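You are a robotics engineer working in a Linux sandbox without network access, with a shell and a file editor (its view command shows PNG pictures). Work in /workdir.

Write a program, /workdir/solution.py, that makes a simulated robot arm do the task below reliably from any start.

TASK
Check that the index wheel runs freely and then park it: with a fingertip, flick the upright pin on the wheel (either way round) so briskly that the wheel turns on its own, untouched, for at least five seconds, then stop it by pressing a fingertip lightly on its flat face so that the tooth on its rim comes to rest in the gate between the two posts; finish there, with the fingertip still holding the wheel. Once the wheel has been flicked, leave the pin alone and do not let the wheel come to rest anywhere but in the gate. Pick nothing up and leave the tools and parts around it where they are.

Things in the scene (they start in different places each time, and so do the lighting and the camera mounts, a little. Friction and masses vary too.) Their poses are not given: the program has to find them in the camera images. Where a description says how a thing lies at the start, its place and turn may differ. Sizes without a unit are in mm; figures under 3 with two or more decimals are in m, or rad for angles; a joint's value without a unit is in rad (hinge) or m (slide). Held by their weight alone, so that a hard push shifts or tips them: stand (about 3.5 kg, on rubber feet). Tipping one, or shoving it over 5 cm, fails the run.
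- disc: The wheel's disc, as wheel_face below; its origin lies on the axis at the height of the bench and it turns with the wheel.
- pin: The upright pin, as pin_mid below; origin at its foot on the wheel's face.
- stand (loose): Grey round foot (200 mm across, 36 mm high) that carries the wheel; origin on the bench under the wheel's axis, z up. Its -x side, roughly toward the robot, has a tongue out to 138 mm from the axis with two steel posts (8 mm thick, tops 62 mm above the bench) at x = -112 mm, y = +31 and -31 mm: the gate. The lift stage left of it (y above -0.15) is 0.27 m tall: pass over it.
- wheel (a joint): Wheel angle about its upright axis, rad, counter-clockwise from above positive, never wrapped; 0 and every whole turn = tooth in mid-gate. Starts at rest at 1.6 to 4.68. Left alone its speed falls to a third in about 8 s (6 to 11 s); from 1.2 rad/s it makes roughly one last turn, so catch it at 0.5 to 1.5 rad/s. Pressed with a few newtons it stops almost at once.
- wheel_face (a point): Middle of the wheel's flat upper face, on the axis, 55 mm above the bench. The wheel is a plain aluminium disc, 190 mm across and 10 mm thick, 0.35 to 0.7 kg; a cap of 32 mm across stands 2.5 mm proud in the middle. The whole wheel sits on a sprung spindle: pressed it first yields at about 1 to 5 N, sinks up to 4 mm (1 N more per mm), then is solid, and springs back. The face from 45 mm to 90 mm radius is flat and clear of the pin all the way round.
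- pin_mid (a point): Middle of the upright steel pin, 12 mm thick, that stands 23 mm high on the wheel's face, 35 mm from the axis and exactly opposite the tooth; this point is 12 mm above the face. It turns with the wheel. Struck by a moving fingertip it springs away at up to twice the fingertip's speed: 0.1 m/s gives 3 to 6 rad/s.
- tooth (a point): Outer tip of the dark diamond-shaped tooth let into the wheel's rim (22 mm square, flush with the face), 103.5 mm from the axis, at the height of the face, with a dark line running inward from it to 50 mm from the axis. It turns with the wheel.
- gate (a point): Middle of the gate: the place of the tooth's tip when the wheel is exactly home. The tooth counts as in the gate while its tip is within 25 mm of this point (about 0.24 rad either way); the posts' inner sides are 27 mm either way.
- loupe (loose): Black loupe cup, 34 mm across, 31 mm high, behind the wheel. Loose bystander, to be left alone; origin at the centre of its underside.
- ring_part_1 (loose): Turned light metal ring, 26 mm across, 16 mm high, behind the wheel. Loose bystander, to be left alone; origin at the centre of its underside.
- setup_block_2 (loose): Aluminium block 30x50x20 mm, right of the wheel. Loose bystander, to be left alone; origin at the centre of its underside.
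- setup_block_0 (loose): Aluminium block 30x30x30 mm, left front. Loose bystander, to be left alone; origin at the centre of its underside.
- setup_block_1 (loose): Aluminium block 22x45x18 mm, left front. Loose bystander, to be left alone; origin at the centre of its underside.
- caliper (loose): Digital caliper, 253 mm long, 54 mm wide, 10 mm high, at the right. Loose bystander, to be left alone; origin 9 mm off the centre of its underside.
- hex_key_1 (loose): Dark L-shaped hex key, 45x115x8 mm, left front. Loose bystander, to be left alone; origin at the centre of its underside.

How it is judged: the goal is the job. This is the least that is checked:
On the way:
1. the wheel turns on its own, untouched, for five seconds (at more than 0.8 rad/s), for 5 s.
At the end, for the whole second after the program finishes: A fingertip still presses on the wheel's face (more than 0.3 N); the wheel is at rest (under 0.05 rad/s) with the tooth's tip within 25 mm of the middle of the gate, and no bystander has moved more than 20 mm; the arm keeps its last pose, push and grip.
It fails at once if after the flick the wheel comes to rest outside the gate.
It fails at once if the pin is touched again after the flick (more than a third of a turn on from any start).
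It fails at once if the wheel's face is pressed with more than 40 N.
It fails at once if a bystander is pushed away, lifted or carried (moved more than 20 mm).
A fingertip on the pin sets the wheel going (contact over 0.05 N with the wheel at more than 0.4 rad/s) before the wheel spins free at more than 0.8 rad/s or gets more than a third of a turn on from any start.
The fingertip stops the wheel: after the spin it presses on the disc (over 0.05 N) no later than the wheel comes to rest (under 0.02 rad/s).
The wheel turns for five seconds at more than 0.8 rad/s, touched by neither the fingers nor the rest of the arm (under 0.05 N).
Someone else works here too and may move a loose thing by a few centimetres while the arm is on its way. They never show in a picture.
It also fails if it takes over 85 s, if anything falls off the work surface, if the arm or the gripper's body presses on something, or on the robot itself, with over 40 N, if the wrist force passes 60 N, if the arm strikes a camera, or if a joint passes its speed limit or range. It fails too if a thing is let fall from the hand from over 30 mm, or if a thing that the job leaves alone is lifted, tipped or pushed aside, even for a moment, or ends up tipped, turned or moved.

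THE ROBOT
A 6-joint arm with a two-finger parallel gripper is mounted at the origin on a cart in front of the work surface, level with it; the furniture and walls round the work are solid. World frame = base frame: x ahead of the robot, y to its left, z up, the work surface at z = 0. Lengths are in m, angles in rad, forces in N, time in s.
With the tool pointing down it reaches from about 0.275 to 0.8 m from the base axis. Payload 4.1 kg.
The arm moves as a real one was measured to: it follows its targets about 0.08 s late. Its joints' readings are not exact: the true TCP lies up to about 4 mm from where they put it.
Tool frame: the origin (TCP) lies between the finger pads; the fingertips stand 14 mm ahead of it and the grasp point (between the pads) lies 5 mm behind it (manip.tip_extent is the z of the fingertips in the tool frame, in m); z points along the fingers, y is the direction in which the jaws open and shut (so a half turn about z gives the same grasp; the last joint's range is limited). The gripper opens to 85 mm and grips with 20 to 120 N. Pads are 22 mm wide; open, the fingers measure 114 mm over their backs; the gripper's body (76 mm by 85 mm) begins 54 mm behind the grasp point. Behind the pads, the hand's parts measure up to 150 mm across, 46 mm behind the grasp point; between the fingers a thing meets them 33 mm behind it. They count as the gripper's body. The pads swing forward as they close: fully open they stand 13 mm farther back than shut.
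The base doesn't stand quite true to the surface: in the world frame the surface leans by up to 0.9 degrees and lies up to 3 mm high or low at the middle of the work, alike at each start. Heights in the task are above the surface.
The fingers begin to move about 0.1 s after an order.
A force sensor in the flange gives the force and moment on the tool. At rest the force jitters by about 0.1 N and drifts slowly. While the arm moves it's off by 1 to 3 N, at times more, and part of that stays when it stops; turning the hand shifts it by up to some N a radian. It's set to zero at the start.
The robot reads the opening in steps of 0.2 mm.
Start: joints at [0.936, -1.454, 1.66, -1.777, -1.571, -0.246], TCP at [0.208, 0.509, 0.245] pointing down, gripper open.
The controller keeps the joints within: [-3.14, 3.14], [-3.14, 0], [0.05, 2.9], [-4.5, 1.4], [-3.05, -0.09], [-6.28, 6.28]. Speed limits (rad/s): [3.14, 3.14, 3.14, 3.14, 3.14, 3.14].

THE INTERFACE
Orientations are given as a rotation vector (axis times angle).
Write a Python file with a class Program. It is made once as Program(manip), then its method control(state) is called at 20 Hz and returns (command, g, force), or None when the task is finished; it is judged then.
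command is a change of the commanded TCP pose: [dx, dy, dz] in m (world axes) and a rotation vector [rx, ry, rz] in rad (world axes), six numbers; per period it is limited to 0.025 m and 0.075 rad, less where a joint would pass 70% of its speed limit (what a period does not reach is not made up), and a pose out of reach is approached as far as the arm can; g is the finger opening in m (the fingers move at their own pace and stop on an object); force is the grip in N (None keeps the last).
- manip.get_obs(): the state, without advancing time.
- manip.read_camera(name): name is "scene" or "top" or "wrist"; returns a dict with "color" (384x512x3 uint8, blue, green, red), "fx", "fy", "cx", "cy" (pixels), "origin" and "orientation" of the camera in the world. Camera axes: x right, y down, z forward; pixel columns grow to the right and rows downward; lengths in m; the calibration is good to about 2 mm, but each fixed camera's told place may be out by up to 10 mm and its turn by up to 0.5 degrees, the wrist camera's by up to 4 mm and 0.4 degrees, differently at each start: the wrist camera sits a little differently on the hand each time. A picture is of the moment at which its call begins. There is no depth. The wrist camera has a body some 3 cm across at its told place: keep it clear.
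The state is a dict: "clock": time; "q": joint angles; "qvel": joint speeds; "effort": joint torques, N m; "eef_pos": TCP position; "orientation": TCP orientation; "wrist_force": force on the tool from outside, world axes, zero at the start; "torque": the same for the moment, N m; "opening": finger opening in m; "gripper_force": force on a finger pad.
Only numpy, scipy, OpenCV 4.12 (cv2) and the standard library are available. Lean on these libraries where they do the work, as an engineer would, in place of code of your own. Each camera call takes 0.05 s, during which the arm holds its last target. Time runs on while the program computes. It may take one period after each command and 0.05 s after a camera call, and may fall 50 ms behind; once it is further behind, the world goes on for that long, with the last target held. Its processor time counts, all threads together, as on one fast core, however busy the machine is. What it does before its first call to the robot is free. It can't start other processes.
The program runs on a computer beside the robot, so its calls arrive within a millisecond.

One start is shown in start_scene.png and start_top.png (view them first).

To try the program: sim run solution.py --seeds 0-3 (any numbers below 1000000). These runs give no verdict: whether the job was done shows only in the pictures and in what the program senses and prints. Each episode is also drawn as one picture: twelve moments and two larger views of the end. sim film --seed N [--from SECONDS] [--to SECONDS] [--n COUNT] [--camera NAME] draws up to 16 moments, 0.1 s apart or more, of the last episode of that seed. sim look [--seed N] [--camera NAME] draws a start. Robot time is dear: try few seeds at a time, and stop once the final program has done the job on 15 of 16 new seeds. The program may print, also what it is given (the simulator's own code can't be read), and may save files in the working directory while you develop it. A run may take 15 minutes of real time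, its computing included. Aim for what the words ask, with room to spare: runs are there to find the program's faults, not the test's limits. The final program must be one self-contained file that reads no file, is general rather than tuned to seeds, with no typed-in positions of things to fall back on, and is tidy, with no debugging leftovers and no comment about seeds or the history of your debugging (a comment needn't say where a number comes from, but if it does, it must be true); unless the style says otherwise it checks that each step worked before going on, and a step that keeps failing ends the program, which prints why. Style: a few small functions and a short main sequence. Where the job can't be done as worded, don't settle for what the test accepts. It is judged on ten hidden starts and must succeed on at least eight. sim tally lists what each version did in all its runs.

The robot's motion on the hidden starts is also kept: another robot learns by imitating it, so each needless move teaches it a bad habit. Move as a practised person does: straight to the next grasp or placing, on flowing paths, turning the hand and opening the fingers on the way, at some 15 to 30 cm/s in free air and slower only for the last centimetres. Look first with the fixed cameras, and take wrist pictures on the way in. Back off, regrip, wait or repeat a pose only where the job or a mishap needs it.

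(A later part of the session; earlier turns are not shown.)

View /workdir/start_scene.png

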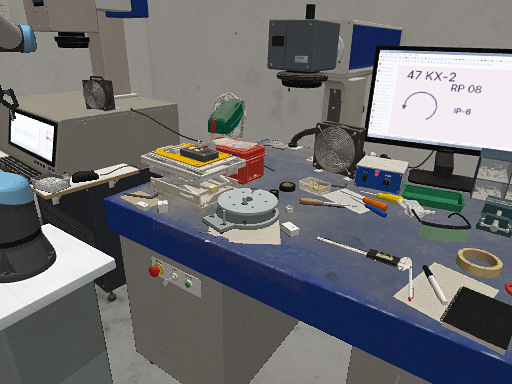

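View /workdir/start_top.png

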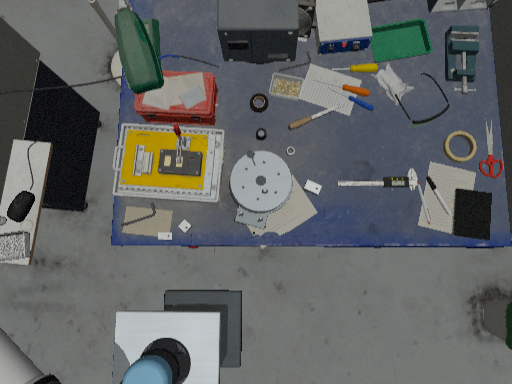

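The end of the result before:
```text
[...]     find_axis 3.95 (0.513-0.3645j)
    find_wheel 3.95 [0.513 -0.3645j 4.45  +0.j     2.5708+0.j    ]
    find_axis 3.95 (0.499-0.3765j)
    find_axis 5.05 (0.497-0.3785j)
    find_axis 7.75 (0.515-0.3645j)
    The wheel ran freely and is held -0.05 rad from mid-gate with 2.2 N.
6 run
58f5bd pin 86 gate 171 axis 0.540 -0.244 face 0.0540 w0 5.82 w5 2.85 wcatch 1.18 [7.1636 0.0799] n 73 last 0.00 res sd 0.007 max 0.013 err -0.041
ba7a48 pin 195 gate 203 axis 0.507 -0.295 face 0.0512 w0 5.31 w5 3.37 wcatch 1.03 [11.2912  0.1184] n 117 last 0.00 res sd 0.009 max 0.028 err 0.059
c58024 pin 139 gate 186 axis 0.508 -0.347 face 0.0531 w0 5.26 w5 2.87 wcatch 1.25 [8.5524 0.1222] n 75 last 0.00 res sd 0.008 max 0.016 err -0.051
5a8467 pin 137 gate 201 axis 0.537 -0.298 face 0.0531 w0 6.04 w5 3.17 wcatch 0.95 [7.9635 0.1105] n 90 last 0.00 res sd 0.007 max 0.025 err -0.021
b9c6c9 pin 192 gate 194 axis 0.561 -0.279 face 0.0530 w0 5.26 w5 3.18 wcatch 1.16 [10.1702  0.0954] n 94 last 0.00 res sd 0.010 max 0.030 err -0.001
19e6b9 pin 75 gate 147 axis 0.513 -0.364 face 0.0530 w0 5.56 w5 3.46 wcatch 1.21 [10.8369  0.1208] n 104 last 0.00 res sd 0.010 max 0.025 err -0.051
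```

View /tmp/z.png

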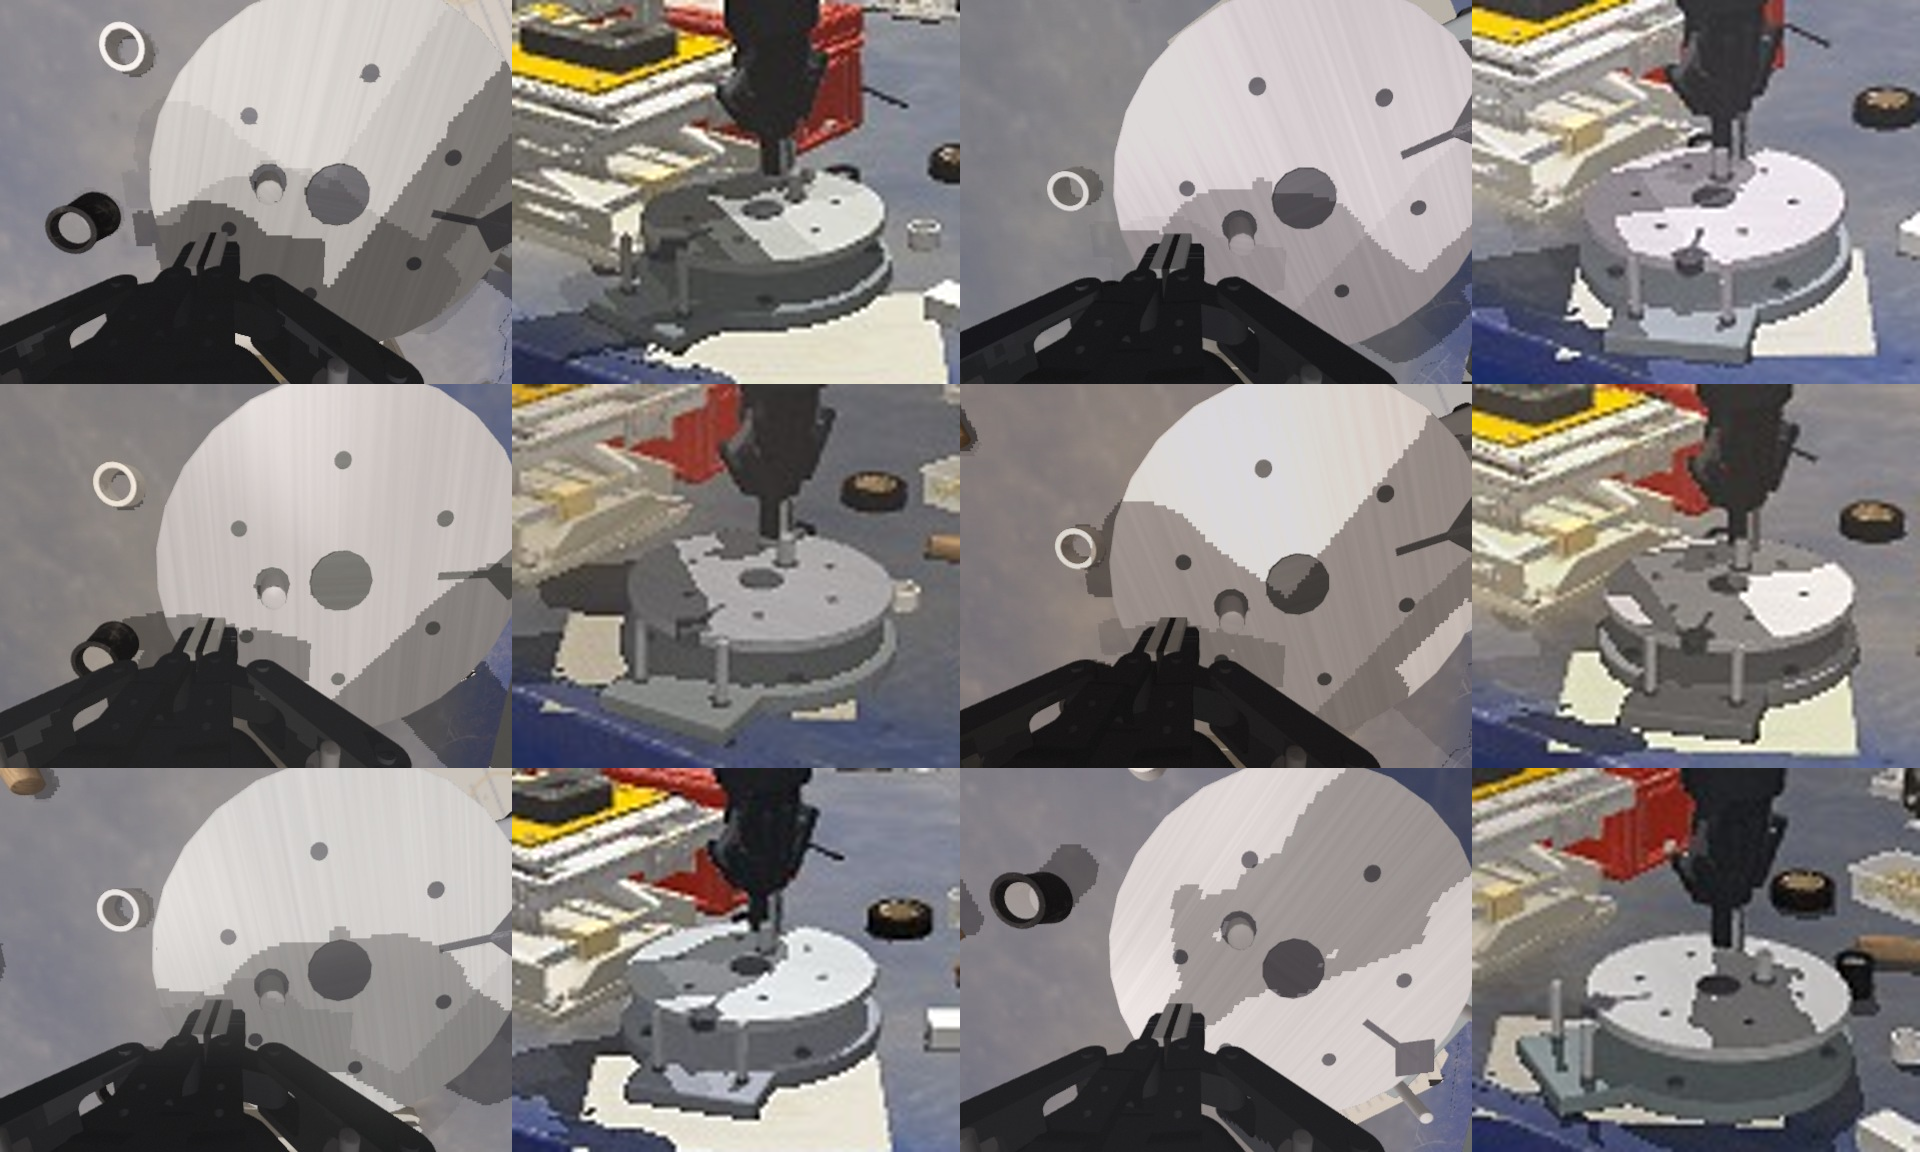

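```bash
cd /workdir; cat solution.py wrap.py > dev_a.py; cat >> dev_a.py <<'E'
_fa=find_axis; _n=[0]
def find_axis(f,near,reach,cell,*a):
    r=_fa(f,near,reach,cell,*a)
    if cell==0.002:
        _n[0]+=1
        if _n[0]==2: r=r+0.03
    return r
E
cat solution.py wrap.py > dev_b.py; cat >> dev_b.py <<'E'
_fl=flick_line; _n=[0]
def flick_line(w):
    p,a=_fl(w); _n[0]+=1
    return (p+0.03*1j*a if _n[0]<=2 else p),a
E
sim run dev_a.py --seeds 12; sim run dev_b.py --seeds 13; python3 an.py 2
```

```text
seed 12: ran (21.45 s)
  peaks (forces smoothed over 0.04 s; joint_speed as a share of its limit): {'wrist_N': 4.99, 'joint_speed': 0.24}
  printed:
    id 7a3e30
    find_axis 0.0 (0.552-0.291j)
    find_axis 3.75 (0.552-0.294j)
    find_wheel 3.75 [0.552 -0.294j 0.41  +0.j    2.6708+0.j   ]
    find_axis 3.75 (0.548-0.302j)
    find_axis 4.95 (0.548-0.302j)
    Try 1: the stand has been moved.
    find_axis 7.05 (0.552-0.294j)
    find_wheel 7.05 [0.552 -0.294j 0.41  +0.j    2.6708+0.j   ]
    find_axis 7.05 (0.548-0.3j)
    find_axis 8.35 (0.548-0.302j)
    find_axis 11.55 (0.55-0.295j)
    The wheel ran freely and is held -0.02 rad from mid-gate with 3.2 N.
seed 12 drawn, picture: /workdir/pics/film_24_12.png
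1 run
seed 13: ran (30.25 s, 0.05 s of it while the program computed)
  peaks (forces smoothed over 0.04 s; joint_speed as a share of its limit): {'wrist_N': 5.54, 'joint_speed': 0.26}
  printed:
    id d53c55
    find_axis 0.0 (0.54-0.327j)
    find_axis 3.85 (0.528-0.3285j)
    find_wheel 3.85 [0.528 -0.3285j 0.25  +0.j     2.6808+0.j    ]
    find_axis 3.85 (0.532-0.3285j)
    find_axis 5.1 (0.532-0.3285j)
    find_axis 8.55 (0.527-0.3285j)
    Try 1: the flick did not set the wheel going.
    find_axis 12.9 (0.528-0.3285j)
    find_wheel 12.9 [0.528 -0.3285j 0.23  +0.j     2.6908+0.j    ]
    find_axis 12.9 (0.532-0.3285j)
    find_axis 14.2 (0.532-0.3285j)
    find_axis 17.45 (0.527-0.3285j)
    The wheel ran freely and is held -0.00 rad from mid-gate with 3.0 N.
seed 13 drawn, picture: /workdir/pics/film_25_13.png
1 run
7a3e30 pin 203 gate 153 axis 0.552 -0.294 face 0.0530 w0 5.44 w5 2.71 wcatch 1.42 [7.5753 0.2205] n 57 last 0.00 res sd 0.010 max 0.022 err -0.021
d53c55 pin 193 gate 154 axis 0.528 -0.329 face 0.0522 w0 5.27 w5 2.97 wcatch 1.28 [8.9119 0.071 ] n 74 last 0.00 res sd 0.007 max 0.015 err -0.001
```

```bash
cd /workdir; sed -n 1,65p solution.py; sed -n '/^def look_place/,$p' solution.py; python3 -m pyflakes solution.py 2>&1 | head; sim run solution.py --seeds 100-107
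```

```text
"""Flick the index wheel, let it run, then stop it with the tooth in the gate.

Places on the bench are complex numbers x + iy; angles are counter-clockwise from +x.
The wheel is always flicked clockwise, so the tooth nears the gate in view of the wrist camera.
"""
from collections import namedtuple

import cv2
import numpy as np
from scipy.interpolate import CubicHermiteSpline
from scipy.ndimage import gaussian_filter, gaussian_filter1d, map_coordinates
from scipy.optimize import least_squares
from scipy.signal import fftconvolve
from scipy.spatial.transform import Rotation

PERIOD = 0.05
ARM_LAG = 0.117           # from an order to the arm being there
TURN = 2 * np.pi
STILL = np.zeros(3)
# Fingers down, camera on the right, the hand's narrow side toward the lift stage.
HAND_DOWN = Rotation.from_matrix([[0, -1, 0], [-1, 0, 0], [0, 0, -1]])
HAND_TURN_STEPS = 60
HAND_IN_PICTURE = np.array([(0, 328), (135, 268), (165, 268), (192, 224), (256, 224),
                            (260, 268), (290, 270), (460, 384), (0, 384)])

FACE_Z, DISC_RADIUS, CAP_RADIUS, PIN_ORBIT = 0.055, 0.095, 0.016, 0.035
TONGUE_Z, TONGUE_REACH, TONGUE_HALF_WIDTH = 0.012, 0.138, 0.046
GATE_HALF_ANGLE = 0.24
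# Least match scores.
AXIS_SEEN, AXIS_PART_SEEN, TOOTH_SEEN, GATE_SEEN = 0.85, 0.5, 0.15, 0.22

LOOK_Z = 0.305            # fingertip height that clears the lift stage
FEEL_SPEED = 0.02
RUN_UP = 0.036
FLICK_SPEED = 0.105
FREE_RUN, FREE_SPEED = 5.4, 0.8
CATCH_SPEED = 1.1         # wheel speed at which it is best caught
PRESS_SPOT = 0.062 + 0.026j   # from the axis: clear of pin and gate
HOVER, PRESS_DEPTH, PRESS_SPEED = 0.005, 0.002, 0.04
CONTACT_N = 1.5
TRIES = 3

Wheel = namedtuple("Wheel", "axis tooth gate")


class Failure(Exception):
    """The job cannot go on."""


class Mishap(Exception):
    """A step before the spin did not work and may be tried again."""


def point(xy, z):
    return np.array([xy.real, xy.imag, z])


def wrap(angle):
    return (angle + np.pi) % TURN - np.pi


# ---------------------------------------------------------------- seeing

def shade(frame, xy, z):
    """Log colour of the world points (xy, z); NaN where they are out of sight."""
def look_place(axis):
    return point(axis + 0.02j, LOOK_Z)


def fly_in(arm):
    """Find the wheel from above and arc over the lift stage toward it; return its axis."""
    for _ in range(TRIES):
        axis = find_axis(arm.picture("top"), 0.45, 0.5, 0.003)
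        if axis is not None:
            break
    else:
        raise Failure("the top camera does not find the wheel")
    goal = look_place(axis) + [-0.01, 0.04, 0.025]
    way = goal - arm.target
    cruise = 0.275 * way / np.linalg.norm(way) + [0, 0, 0.04]
    yield from arm.sweep(arm.target + 0.1 * way + [0, 0, 0.012], 0.15, cruise)
    yield from arm.sweep(goal, 0.26, np.array([0.02, -0.12, -0.1]))
    return axis


def flick_line(wheel):
    """The pin's place and the direction in which it sets off."""
    outward = -np.exp(1j * wheel.tooth)
    return wheel.axis + PIN_ORBIT * outward, -1j * outward


def feel_face(arm):
    """Sink until the fingertip meets the face; return its height as the arm measures it."""
    readings, arm.velocity = [], STILL
    while arm.target[2] > FACE_Z - 0.012:
        readings.append(arm.push)
        free = np.median(readings[2:-1]) if len(readings) > 4 else np.inf
        if arm.push - free > CONTACT_N:
            height = arm.tip[2] + 0.0007   # the touch is felt about this far in
            if (yield from arm.mean_push(2)) - free > 0.75 * CONTACT_N:
                return height
        yield arm.step(np.array([0, 0, -FEEL_SPEED * PERIOD]))
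    raise Mishap("the fingertip does not meet the face")


def land_behind_pin(arm, wheel, earlier_scene):
    """Come down on the face behind the pin, unless the stand has moved since the earlier picture."""
    pin, along = flick_line(wheel)
    start = pin - RUN_UP * along
    before = find_axis(earlier_scene, wheel.axis, 0.06, 0.002)
    yield from arm.sweep(point(start, FACE_Z + 0.065), 0.19, np.array([0, 0, -0.14]))
    after = find_axis((yield from arm.picture_in_passing("scene")), wheel.axis, 0.06, 0.002)
    if before is not None and after is not None and abs(after - before) > 0.006:
        raise Mishap("the stand has been moved")
    yield from arm.sweep(point(start, FACE_Z + 0.008), 0.075, np.array([0, 0, -FEEL_SPEED]))
    return (yield from feel_face(arm))


def flick(arm, wheel, face):
    """Strike the pin, then swing up over it to hover at the press spot; return when it was struck."""
    pin, along = flick_line(wheel)
    stroke, spot = point(FLICK_SPEED * along, 0), wheel.axis + PRESS_SPOT
    yield from arm.sweep(point(pin - RUN_UP * along, face + 0.003), 0.03, np.array([0, 0, 0.04]))
    yield from arm.sweep(point(pin - 0.024 * along, face + 0.009), 0.065, stroke)
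    yield from arm.sweep(point(pin - 0.006 * along, face + 0.009), FLICK_SPEED, stroke)
    struck = arm.clock + ARM_LAG
    onward = 0.06 * np.exp(1j * np.angle(spot - pin))
    yield from arm.sweep(point(pin + 0.012 * along, face + 0.034), 0.12, point(onward, 0.08))
    yield from arm.sweep(point(spot, face + 0.03), 0.13, np.array([0, 0, -0.09]))
    yield from arm.sweep(point(spot, face + HOVER), 0.055)
    return struck


def watch(arm, wheel, face, struck):
    """Follow the tooth until the chosen pass is near; return its time and whether the run will do."""
    sightings = []
    while True:
        frame = arm.picture("wrist")
        now, tooth = frame["clock"], find_tooth(frame, wheel.axis, face)
        if tooth is not None:
            sightings.append((now, tooth))
        times, angles = np.reshape(sightings, (-1, 2)).T
        if len(times) >= 5 and np.ptp(wrap(angles - angles[0])) > 0.2:
            params = fit_coast(times - now, angles)
            free_run_left = struck + FREE_RUN - now
            wait = choose_pass(params, wheel.gate, free_run_left)
            if wait is None:
                raise Failure("the wheel is too slow to reach the gate again")
            if wait < 0.5:
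                return now + wait, wait > free_run_left and coast(params, free_run_left)[1] > FREE_SPEED
        elif now > struck + 3.5:
            raise Mishap("the flick did not set the wheel going")
        yield arm.step()


def press(arm, face, moment):
    """Meet the face at the given moment and keep a light push on it."""
    free = yield from arm.mean_push(2)
    while arm.target[2] > face - PRESS_DEPTH + 1e-6:
        height = face + np.clip(PRESS_SPEED * (moment - ARM_LAG - arm.clock), -PRESS_DEPTH, HOVER)
        yield arm.step(np.array([0, 0, height - arm.target[2]]))
    yield from arm.mean_push(2)
    for _ in range(2 * TRIES):
        push = (yield from arm.mean_push(3)) - free
        if CONTACT_N < push < 12:
            return push
        yield arm.step(np.array([0, 0, 0.0007 * np.sign(push - 2 * CONTACT_N)]))
    raise Failure("the fingertip finds no light hold on the face")


def check_parked(arm, wheel, face):
    """Return the tooth's angle from mid-gate, having seen it at rest there."""
    first = find_tooth(arm.picture("wrist"), wheel.axis, face)
    yield from arm.mean_push(3)
    second = find_tooth(arm.picture("wrist"), wheel.axis, face)
    if first is None or second is None or abs(wrap(second - wheel.gate)) > GATE_HALF_ANGLE:
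        raise Failure("the tooth is not seen in the gate")
    if abs(wrap(second - first)) > 0.025:
        raise Failure("the wheel is still turning")
    return wrap(second - wheel.gate)


def recentre(arm, wheel, face):
    """Find the axis afresh in the close view, where a small offset would skew the tooth's angle."""
    axis = find_axis(arm.picture("wrist"), wheel.axis, 0.01, 0.001, face, AXIS_PART_SEEN)
    return wheel if axis is None else wheel._replace(axis=axis)


def back_off(arm, axis, extra_height):
    if arm.target[2] < LOOK_Z - 0.1:
        yield from arm.sweep(arm.target + [0, 0, 0.04], 0.08, np.array([0, 0, 0.15]))
    yield from arm.sweep(look_place(axis) + [0, 0, extra_height], 0.15)


def spin(arm, axis):
    """Look, land, flick and watch, starting over from above as long as the wheel has not been turned."""
    angles = []
    for attempt in range(1, TRIES + 1):
        try:
            scene = yield from arm.picture_in_passing("scene")
            wheel = find_wheel((yield from arm.picture_in_passing("wrist")), axis)
            axis = wheel.axis
            if None in wheel:
                raise Mishap("the wrist camera does not make out the wheel")
            angles.append(wheel.tooth - wheel.gate)
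            if abs(wrap(angles[-1] - angles[0])) > 0.6:
                raise Failure("the wheel was flicked but did not keep turning")
            face = yield from land_behind_pin(arm, wheel, scene)
            struck = yield from flick(arm, wheel, face)
            wheel = recentre(arm, wheel, face)
            return wheel, face, *(yield from watch(arm, wheel, face, struck))
        except Mishap as why:
            print(f"Try {attempt}: {why}.")
            yield from back_off(arm, axis, 0.02 * attempt)
    raise Failure(f"the wheel is not spinning after {TRIES} tries")


def job(arm):
    axis = yield from fly_in(arm)
    wheel, face, moment, ran_free = yield from spin(arm, axis)
    push = yield from press(arm, face, moment)
    error = yield from check_parked(arm, wheel, face)
    if not ran_free:
        raise Failure("the wheel is parked, but it did not run freely for five seconds")
    print(f"The wheel ran freely and is held {error:+.2f} rad from mid-gate with {push:.1f} N.")


class Program:
    def __init__(self, manip):
        self.arm = Arm(manip, manip.get_obs())
        self.commands = job(self.arm)

    def control(self, state):
        self.arm.state = state
        try:
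            return next(self.commands, None)
        except Failure as why:
            print("Stopped:", why)
            return None
seed 100: ran (27.1 s)
  peaks (forces smoothed over 0.04 s; joint_speed as a share of its limit): {'wrist_N': 6.72, 'joint_speed': 0.26}
  printed:
    The wheel ran freely and is held -0.03 rad from mid-gate with 2.5 N.
seed 101: ran (24.0 s)
  peaks (forces smoothed over 0.04 s; joint_speed as a share of its limit): {'wrist_N': 7.13, 'joint_speed': 0.29}
  printed:
    The wheel ran freely and is held -0.01 rad from mid-gate with 2.4 N.
seed 102: ran (20.75 s)
  peaks (forces smoothed over 0.04 s; joint_speed as a share of its limit): {'wrist_N': 5.64, 'joint_speed': 0.25}
  printed:
    The wheel ran freely and is held -0.01 rad from mid-gate with 3.6 N.
seed 103: ran (20.3 s)
  peaks (forces smoothed over 0.04 s; joint_speed as a share of its limit): {'wrist_N': 5.13, 'joint_speed': 0.26}
  printed:
    The wheel ran freely and is held -0.01 rad from mid-gate with 3.3 N.
seed 104: ran (23.3 s)
  peaks (forces smoothed over 0.04 s; joint_speed as a share of its limit): {'wrist_N': 6.04, 'joint_speed': 0.27}
  printed:
    The wheel ran freely and is held -0.02 rad from mid-gate with 3.4 N.
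seed 105: ran (21.4 s)
  peaks (forces smoothed over 0.04 s; joint_speed as a share of its limit): {'wrist_N': 5.37, 'joint_speed': 0.25}
  printed:
    The wheel ran freely and is held +0.01 rad from mid-gate with 3.4 N.
seed 106: ran (21.95 s)
  peaks (forces smoothed over 0.04 s; joint_speed as a share of its limit): {'wrist_N': 6.1, 'joint_speed': 0.26}
  printed:
    The wheel ran freely and is held -0.00 rad from mid-gate with 2.8 N.
seed 107: ran (20.8 s)
  peaks (forces smoothed over 0.04 s; joint_speed as a share of its limit): {'wrist_N': 5.23, 'joint_speed': 0.27}
  printed:
    The wheel ran freely and is held -0.03 rad from mid-gate with 3.6 N.
seed 100 drawn, picture: /workdir/pics/film_33_100.png
seed 101 drawn, picture: /workdir/pics/film_33_101.png
seed 102 drawn, picture: /workdir/pics/film_33_102.png
seed 103 drawn, picture: /workdir/pics/film_33_103.png
seed 104 drawn, picture: /workdir/pics/film_33_104.png
seed 105 drawn, picture: /workdir/pics/film_33_105.png
seed 106 drawn, picture: /workdir/pics/film_33_106.png
seed 107 drawn, picture: /workdir/pics/film_33_107.png
8 run
```

```bash
cd /workdir; sim run solution.py --seeds 108-115 | grep -v drawn; sim tally; python3 - <<'E'
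import cv2,glob
ims=[cv2.imread(glob.glob(f'pics/film_*_{s}.png')[0]) for s in range(100,116)]
print(ims[0].shape)
h=ims[0].shape[0]
c=[cv2.resize(i[h-450:,:],None,fx=.5,fy=.5,interpolation=cv2.INTER_AREA) for i in ims]
c+= [c[0]*0]*2
cv2.imwrite('/tmp/z.png',cv2.vconcat([cv2.hconcat(c[i:i+3]) for i in range(0,18,3)]))
E
```

View /tmp/z.png

View /workdir/pics/film_33_101.png

```text
seed 108: ran (18.4 s)
  peaks (forces smoothed over 0.04 s; joint_speed as a share of its limit): {'wrist_N': 4.68, 'joint_speed': 0.26}
  printed:
    The wheel ran freely and is held -0.02 rad from mid-gate with 4.3 N.
seed 109: ran (22.1 s)
  peaks (forces smoothed over 0.04 s; joint_speed as a share of its limit): {'wrist_N': 4.89, 'joint_speed': 0.26}
  printed:
    The wheel ran freely and is held -0.02 rad from mid-gate with 3.2 N.
seed 110: ran (24.0 s)
  peaks (forces smoothed over 0.04 s; joint_speed as a share of its limit): {'wrist_N': 6.54, 'joint_speed': 0.28}
  printed:
    The wheel ran freely and is held -0.05 rad from mid-gate with 2.0 N.
seed 111: ran (18.0 s)
  peaks (forces smoothed over 0.04 s; joint_speed as a share of its limit): {'wrist_N': 4.36, 'joint_speed': 0.28}
  printed:
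    The wheel ran freely and is held +0.01 rad from mid-gate with 3.9 N.
seed 112: ran (18.85 s)
  peaks (forces smoothed over 0.04 s; joint_speed as a share of its limit): {'wrist_N': 4.4, 'joint_speed': 0.25}
  printed:
    The wheel ran freely and is held -0.04 rad from mid-gate with 4.1 N.
seed 113: ran (22.55 s)
  peaks (forces smoothed over 0.04 s; joint_speed as a share of its limit): {'wrist_N': 4.99, 'joint_speed': 0.27}
  printed:
    The wheel ran freely and is held -0.01 rad from mid-gate with 2.7 N.
seed 114: ran (20.05 s)
  peaks (forces smoothed over 0.04 s; joint_speed as a share of its limit): {'wrist_N': 5.46, 'joint_speed': 0.25}
  printed:
    The wheel ran freely and is held +0.02 rad from mid-gate with 4.0 N.
seed 115: ran (21.6 s)
  peaks (forces smoothed over 0.04 s; joint_speed as a share of its limit): {'wrist_N': 6.07, 'joint_speed': 0.26}
  printed:
    The wheel ran freely and is held -0.01 rad from mid-gate with 2.2 N.
8 run
version 1, probe.py: 8 runs, on seeds 0-7; peak wrist force 0 N, highest fall 0 mm, largest shift of a thing to be left alone 0 mm
version 2, probe2.py: 3 runs, on seeds 0-1,7; peak wrist force 5 N, highest fall 0 mm, largest shift of a thing to be left alone 0 mm
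version 3, dev.py: 2 runs, on seeds 0-1; peak wrist force 6 N, highest fall 0 mm, largest shift of a thing to be left alone 0 mm
version 4, dev.py: 4 runs, on seeds 2-5; peak wrist force 8 N, highest fall 0 mm, largest shift of a thing to be left alone 0 mm
version 5, dev.py: 6 runs, on seeds 6-11; peak wrist force 7 N, highest fall 0 mm, largest shift of a thing to be left alone 0 mm
version 6, dev_a.py: 1 runs, on seeds 12; peak wrist force 5 N, highest fall 0 mm, largest shift of a thing to be left alone 0 mm
version 7, dev_b.py: 1 runs, on seeds 13; peak wrist force 6 N, highest fall 0 mm, largest shift of a thing to be left alone 0 mm
version 8, solution.py as it stands: 16 runs, on seeds 100-115; peak wrist force 7 N, highest fall 0 mm, largest shift of a thing to be left alone 0 mm
(1125, 1200, 3)
```

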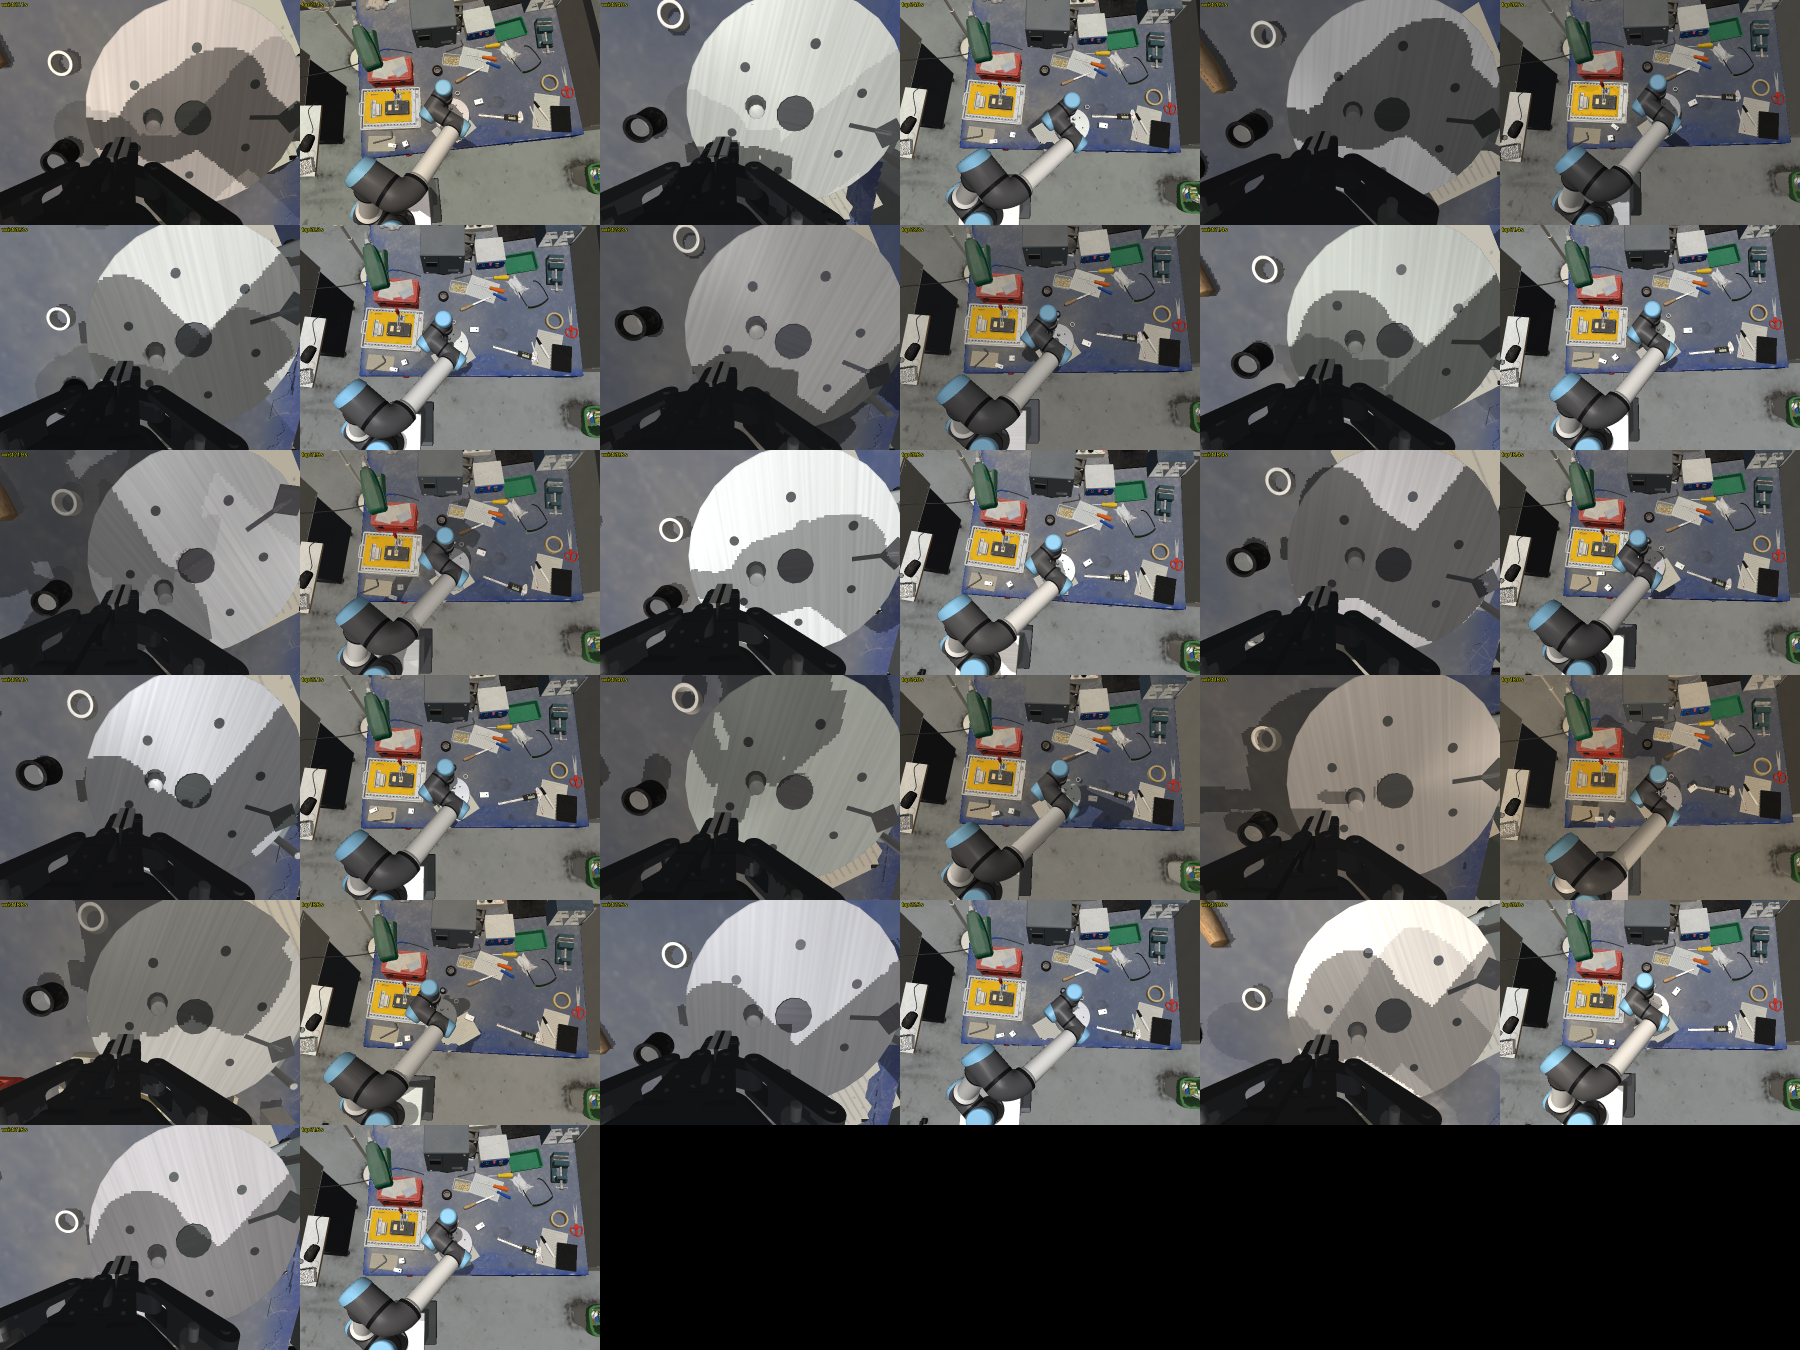

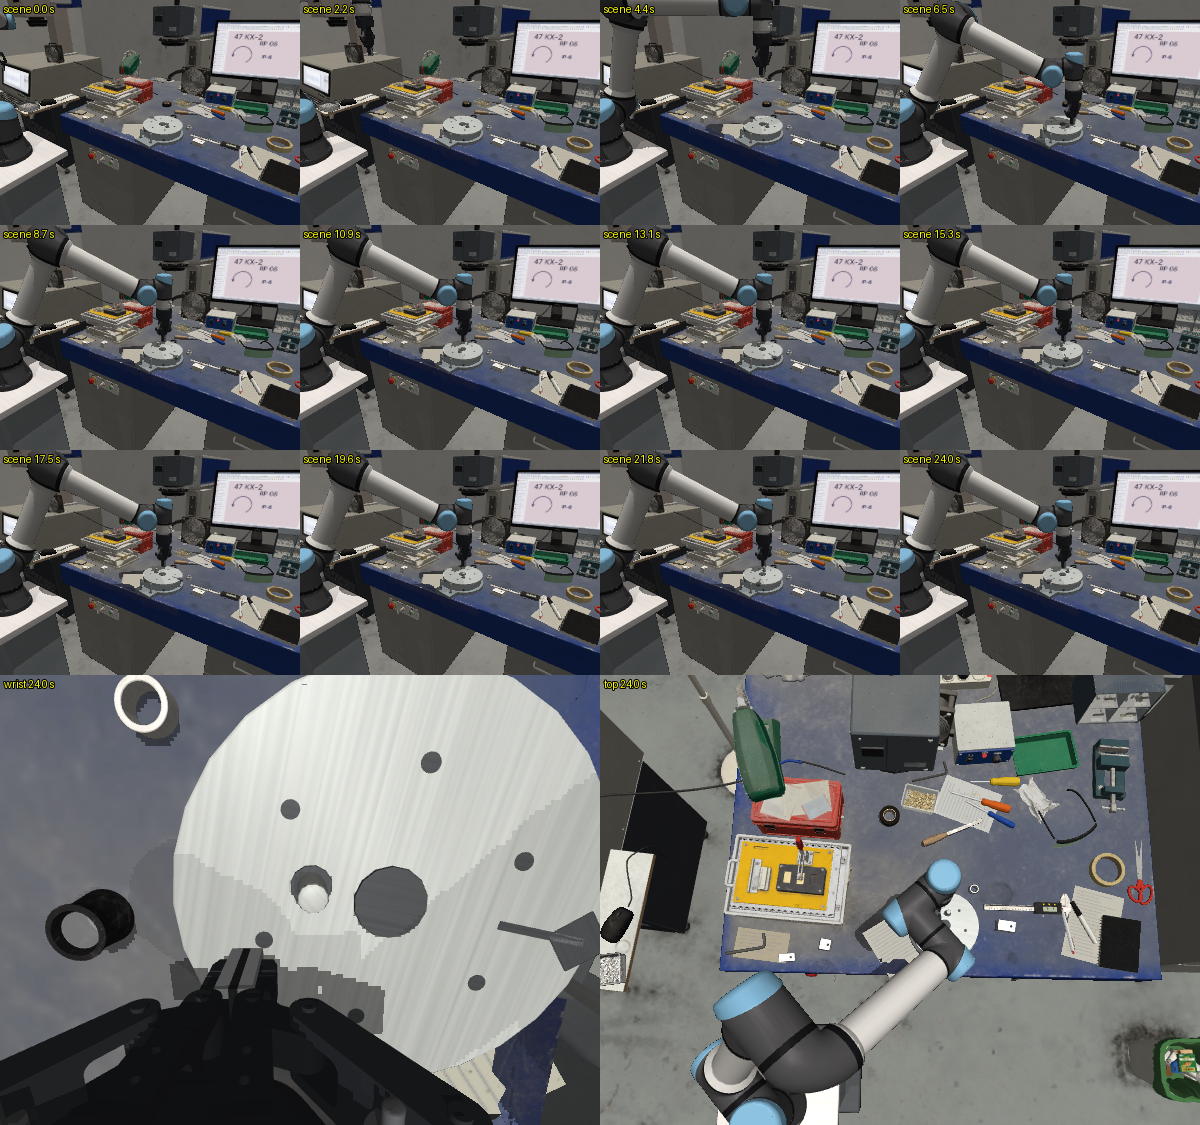

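```bash
cd /workdir; rm -rf data __pycache__ dev*.py probe*.py t[0-9].py an.py vis.py util.py wrap.py; ls; sim tally | tail -1
```

```text
pics
solution.py
start_scene.png
start_top.png
version 8, solution.py as it stands: 16 runs, on seeds 100-115; peak wrist force 7 N, highest fall 0 mm, largest shift of a thing to be left alone 0 mm
```

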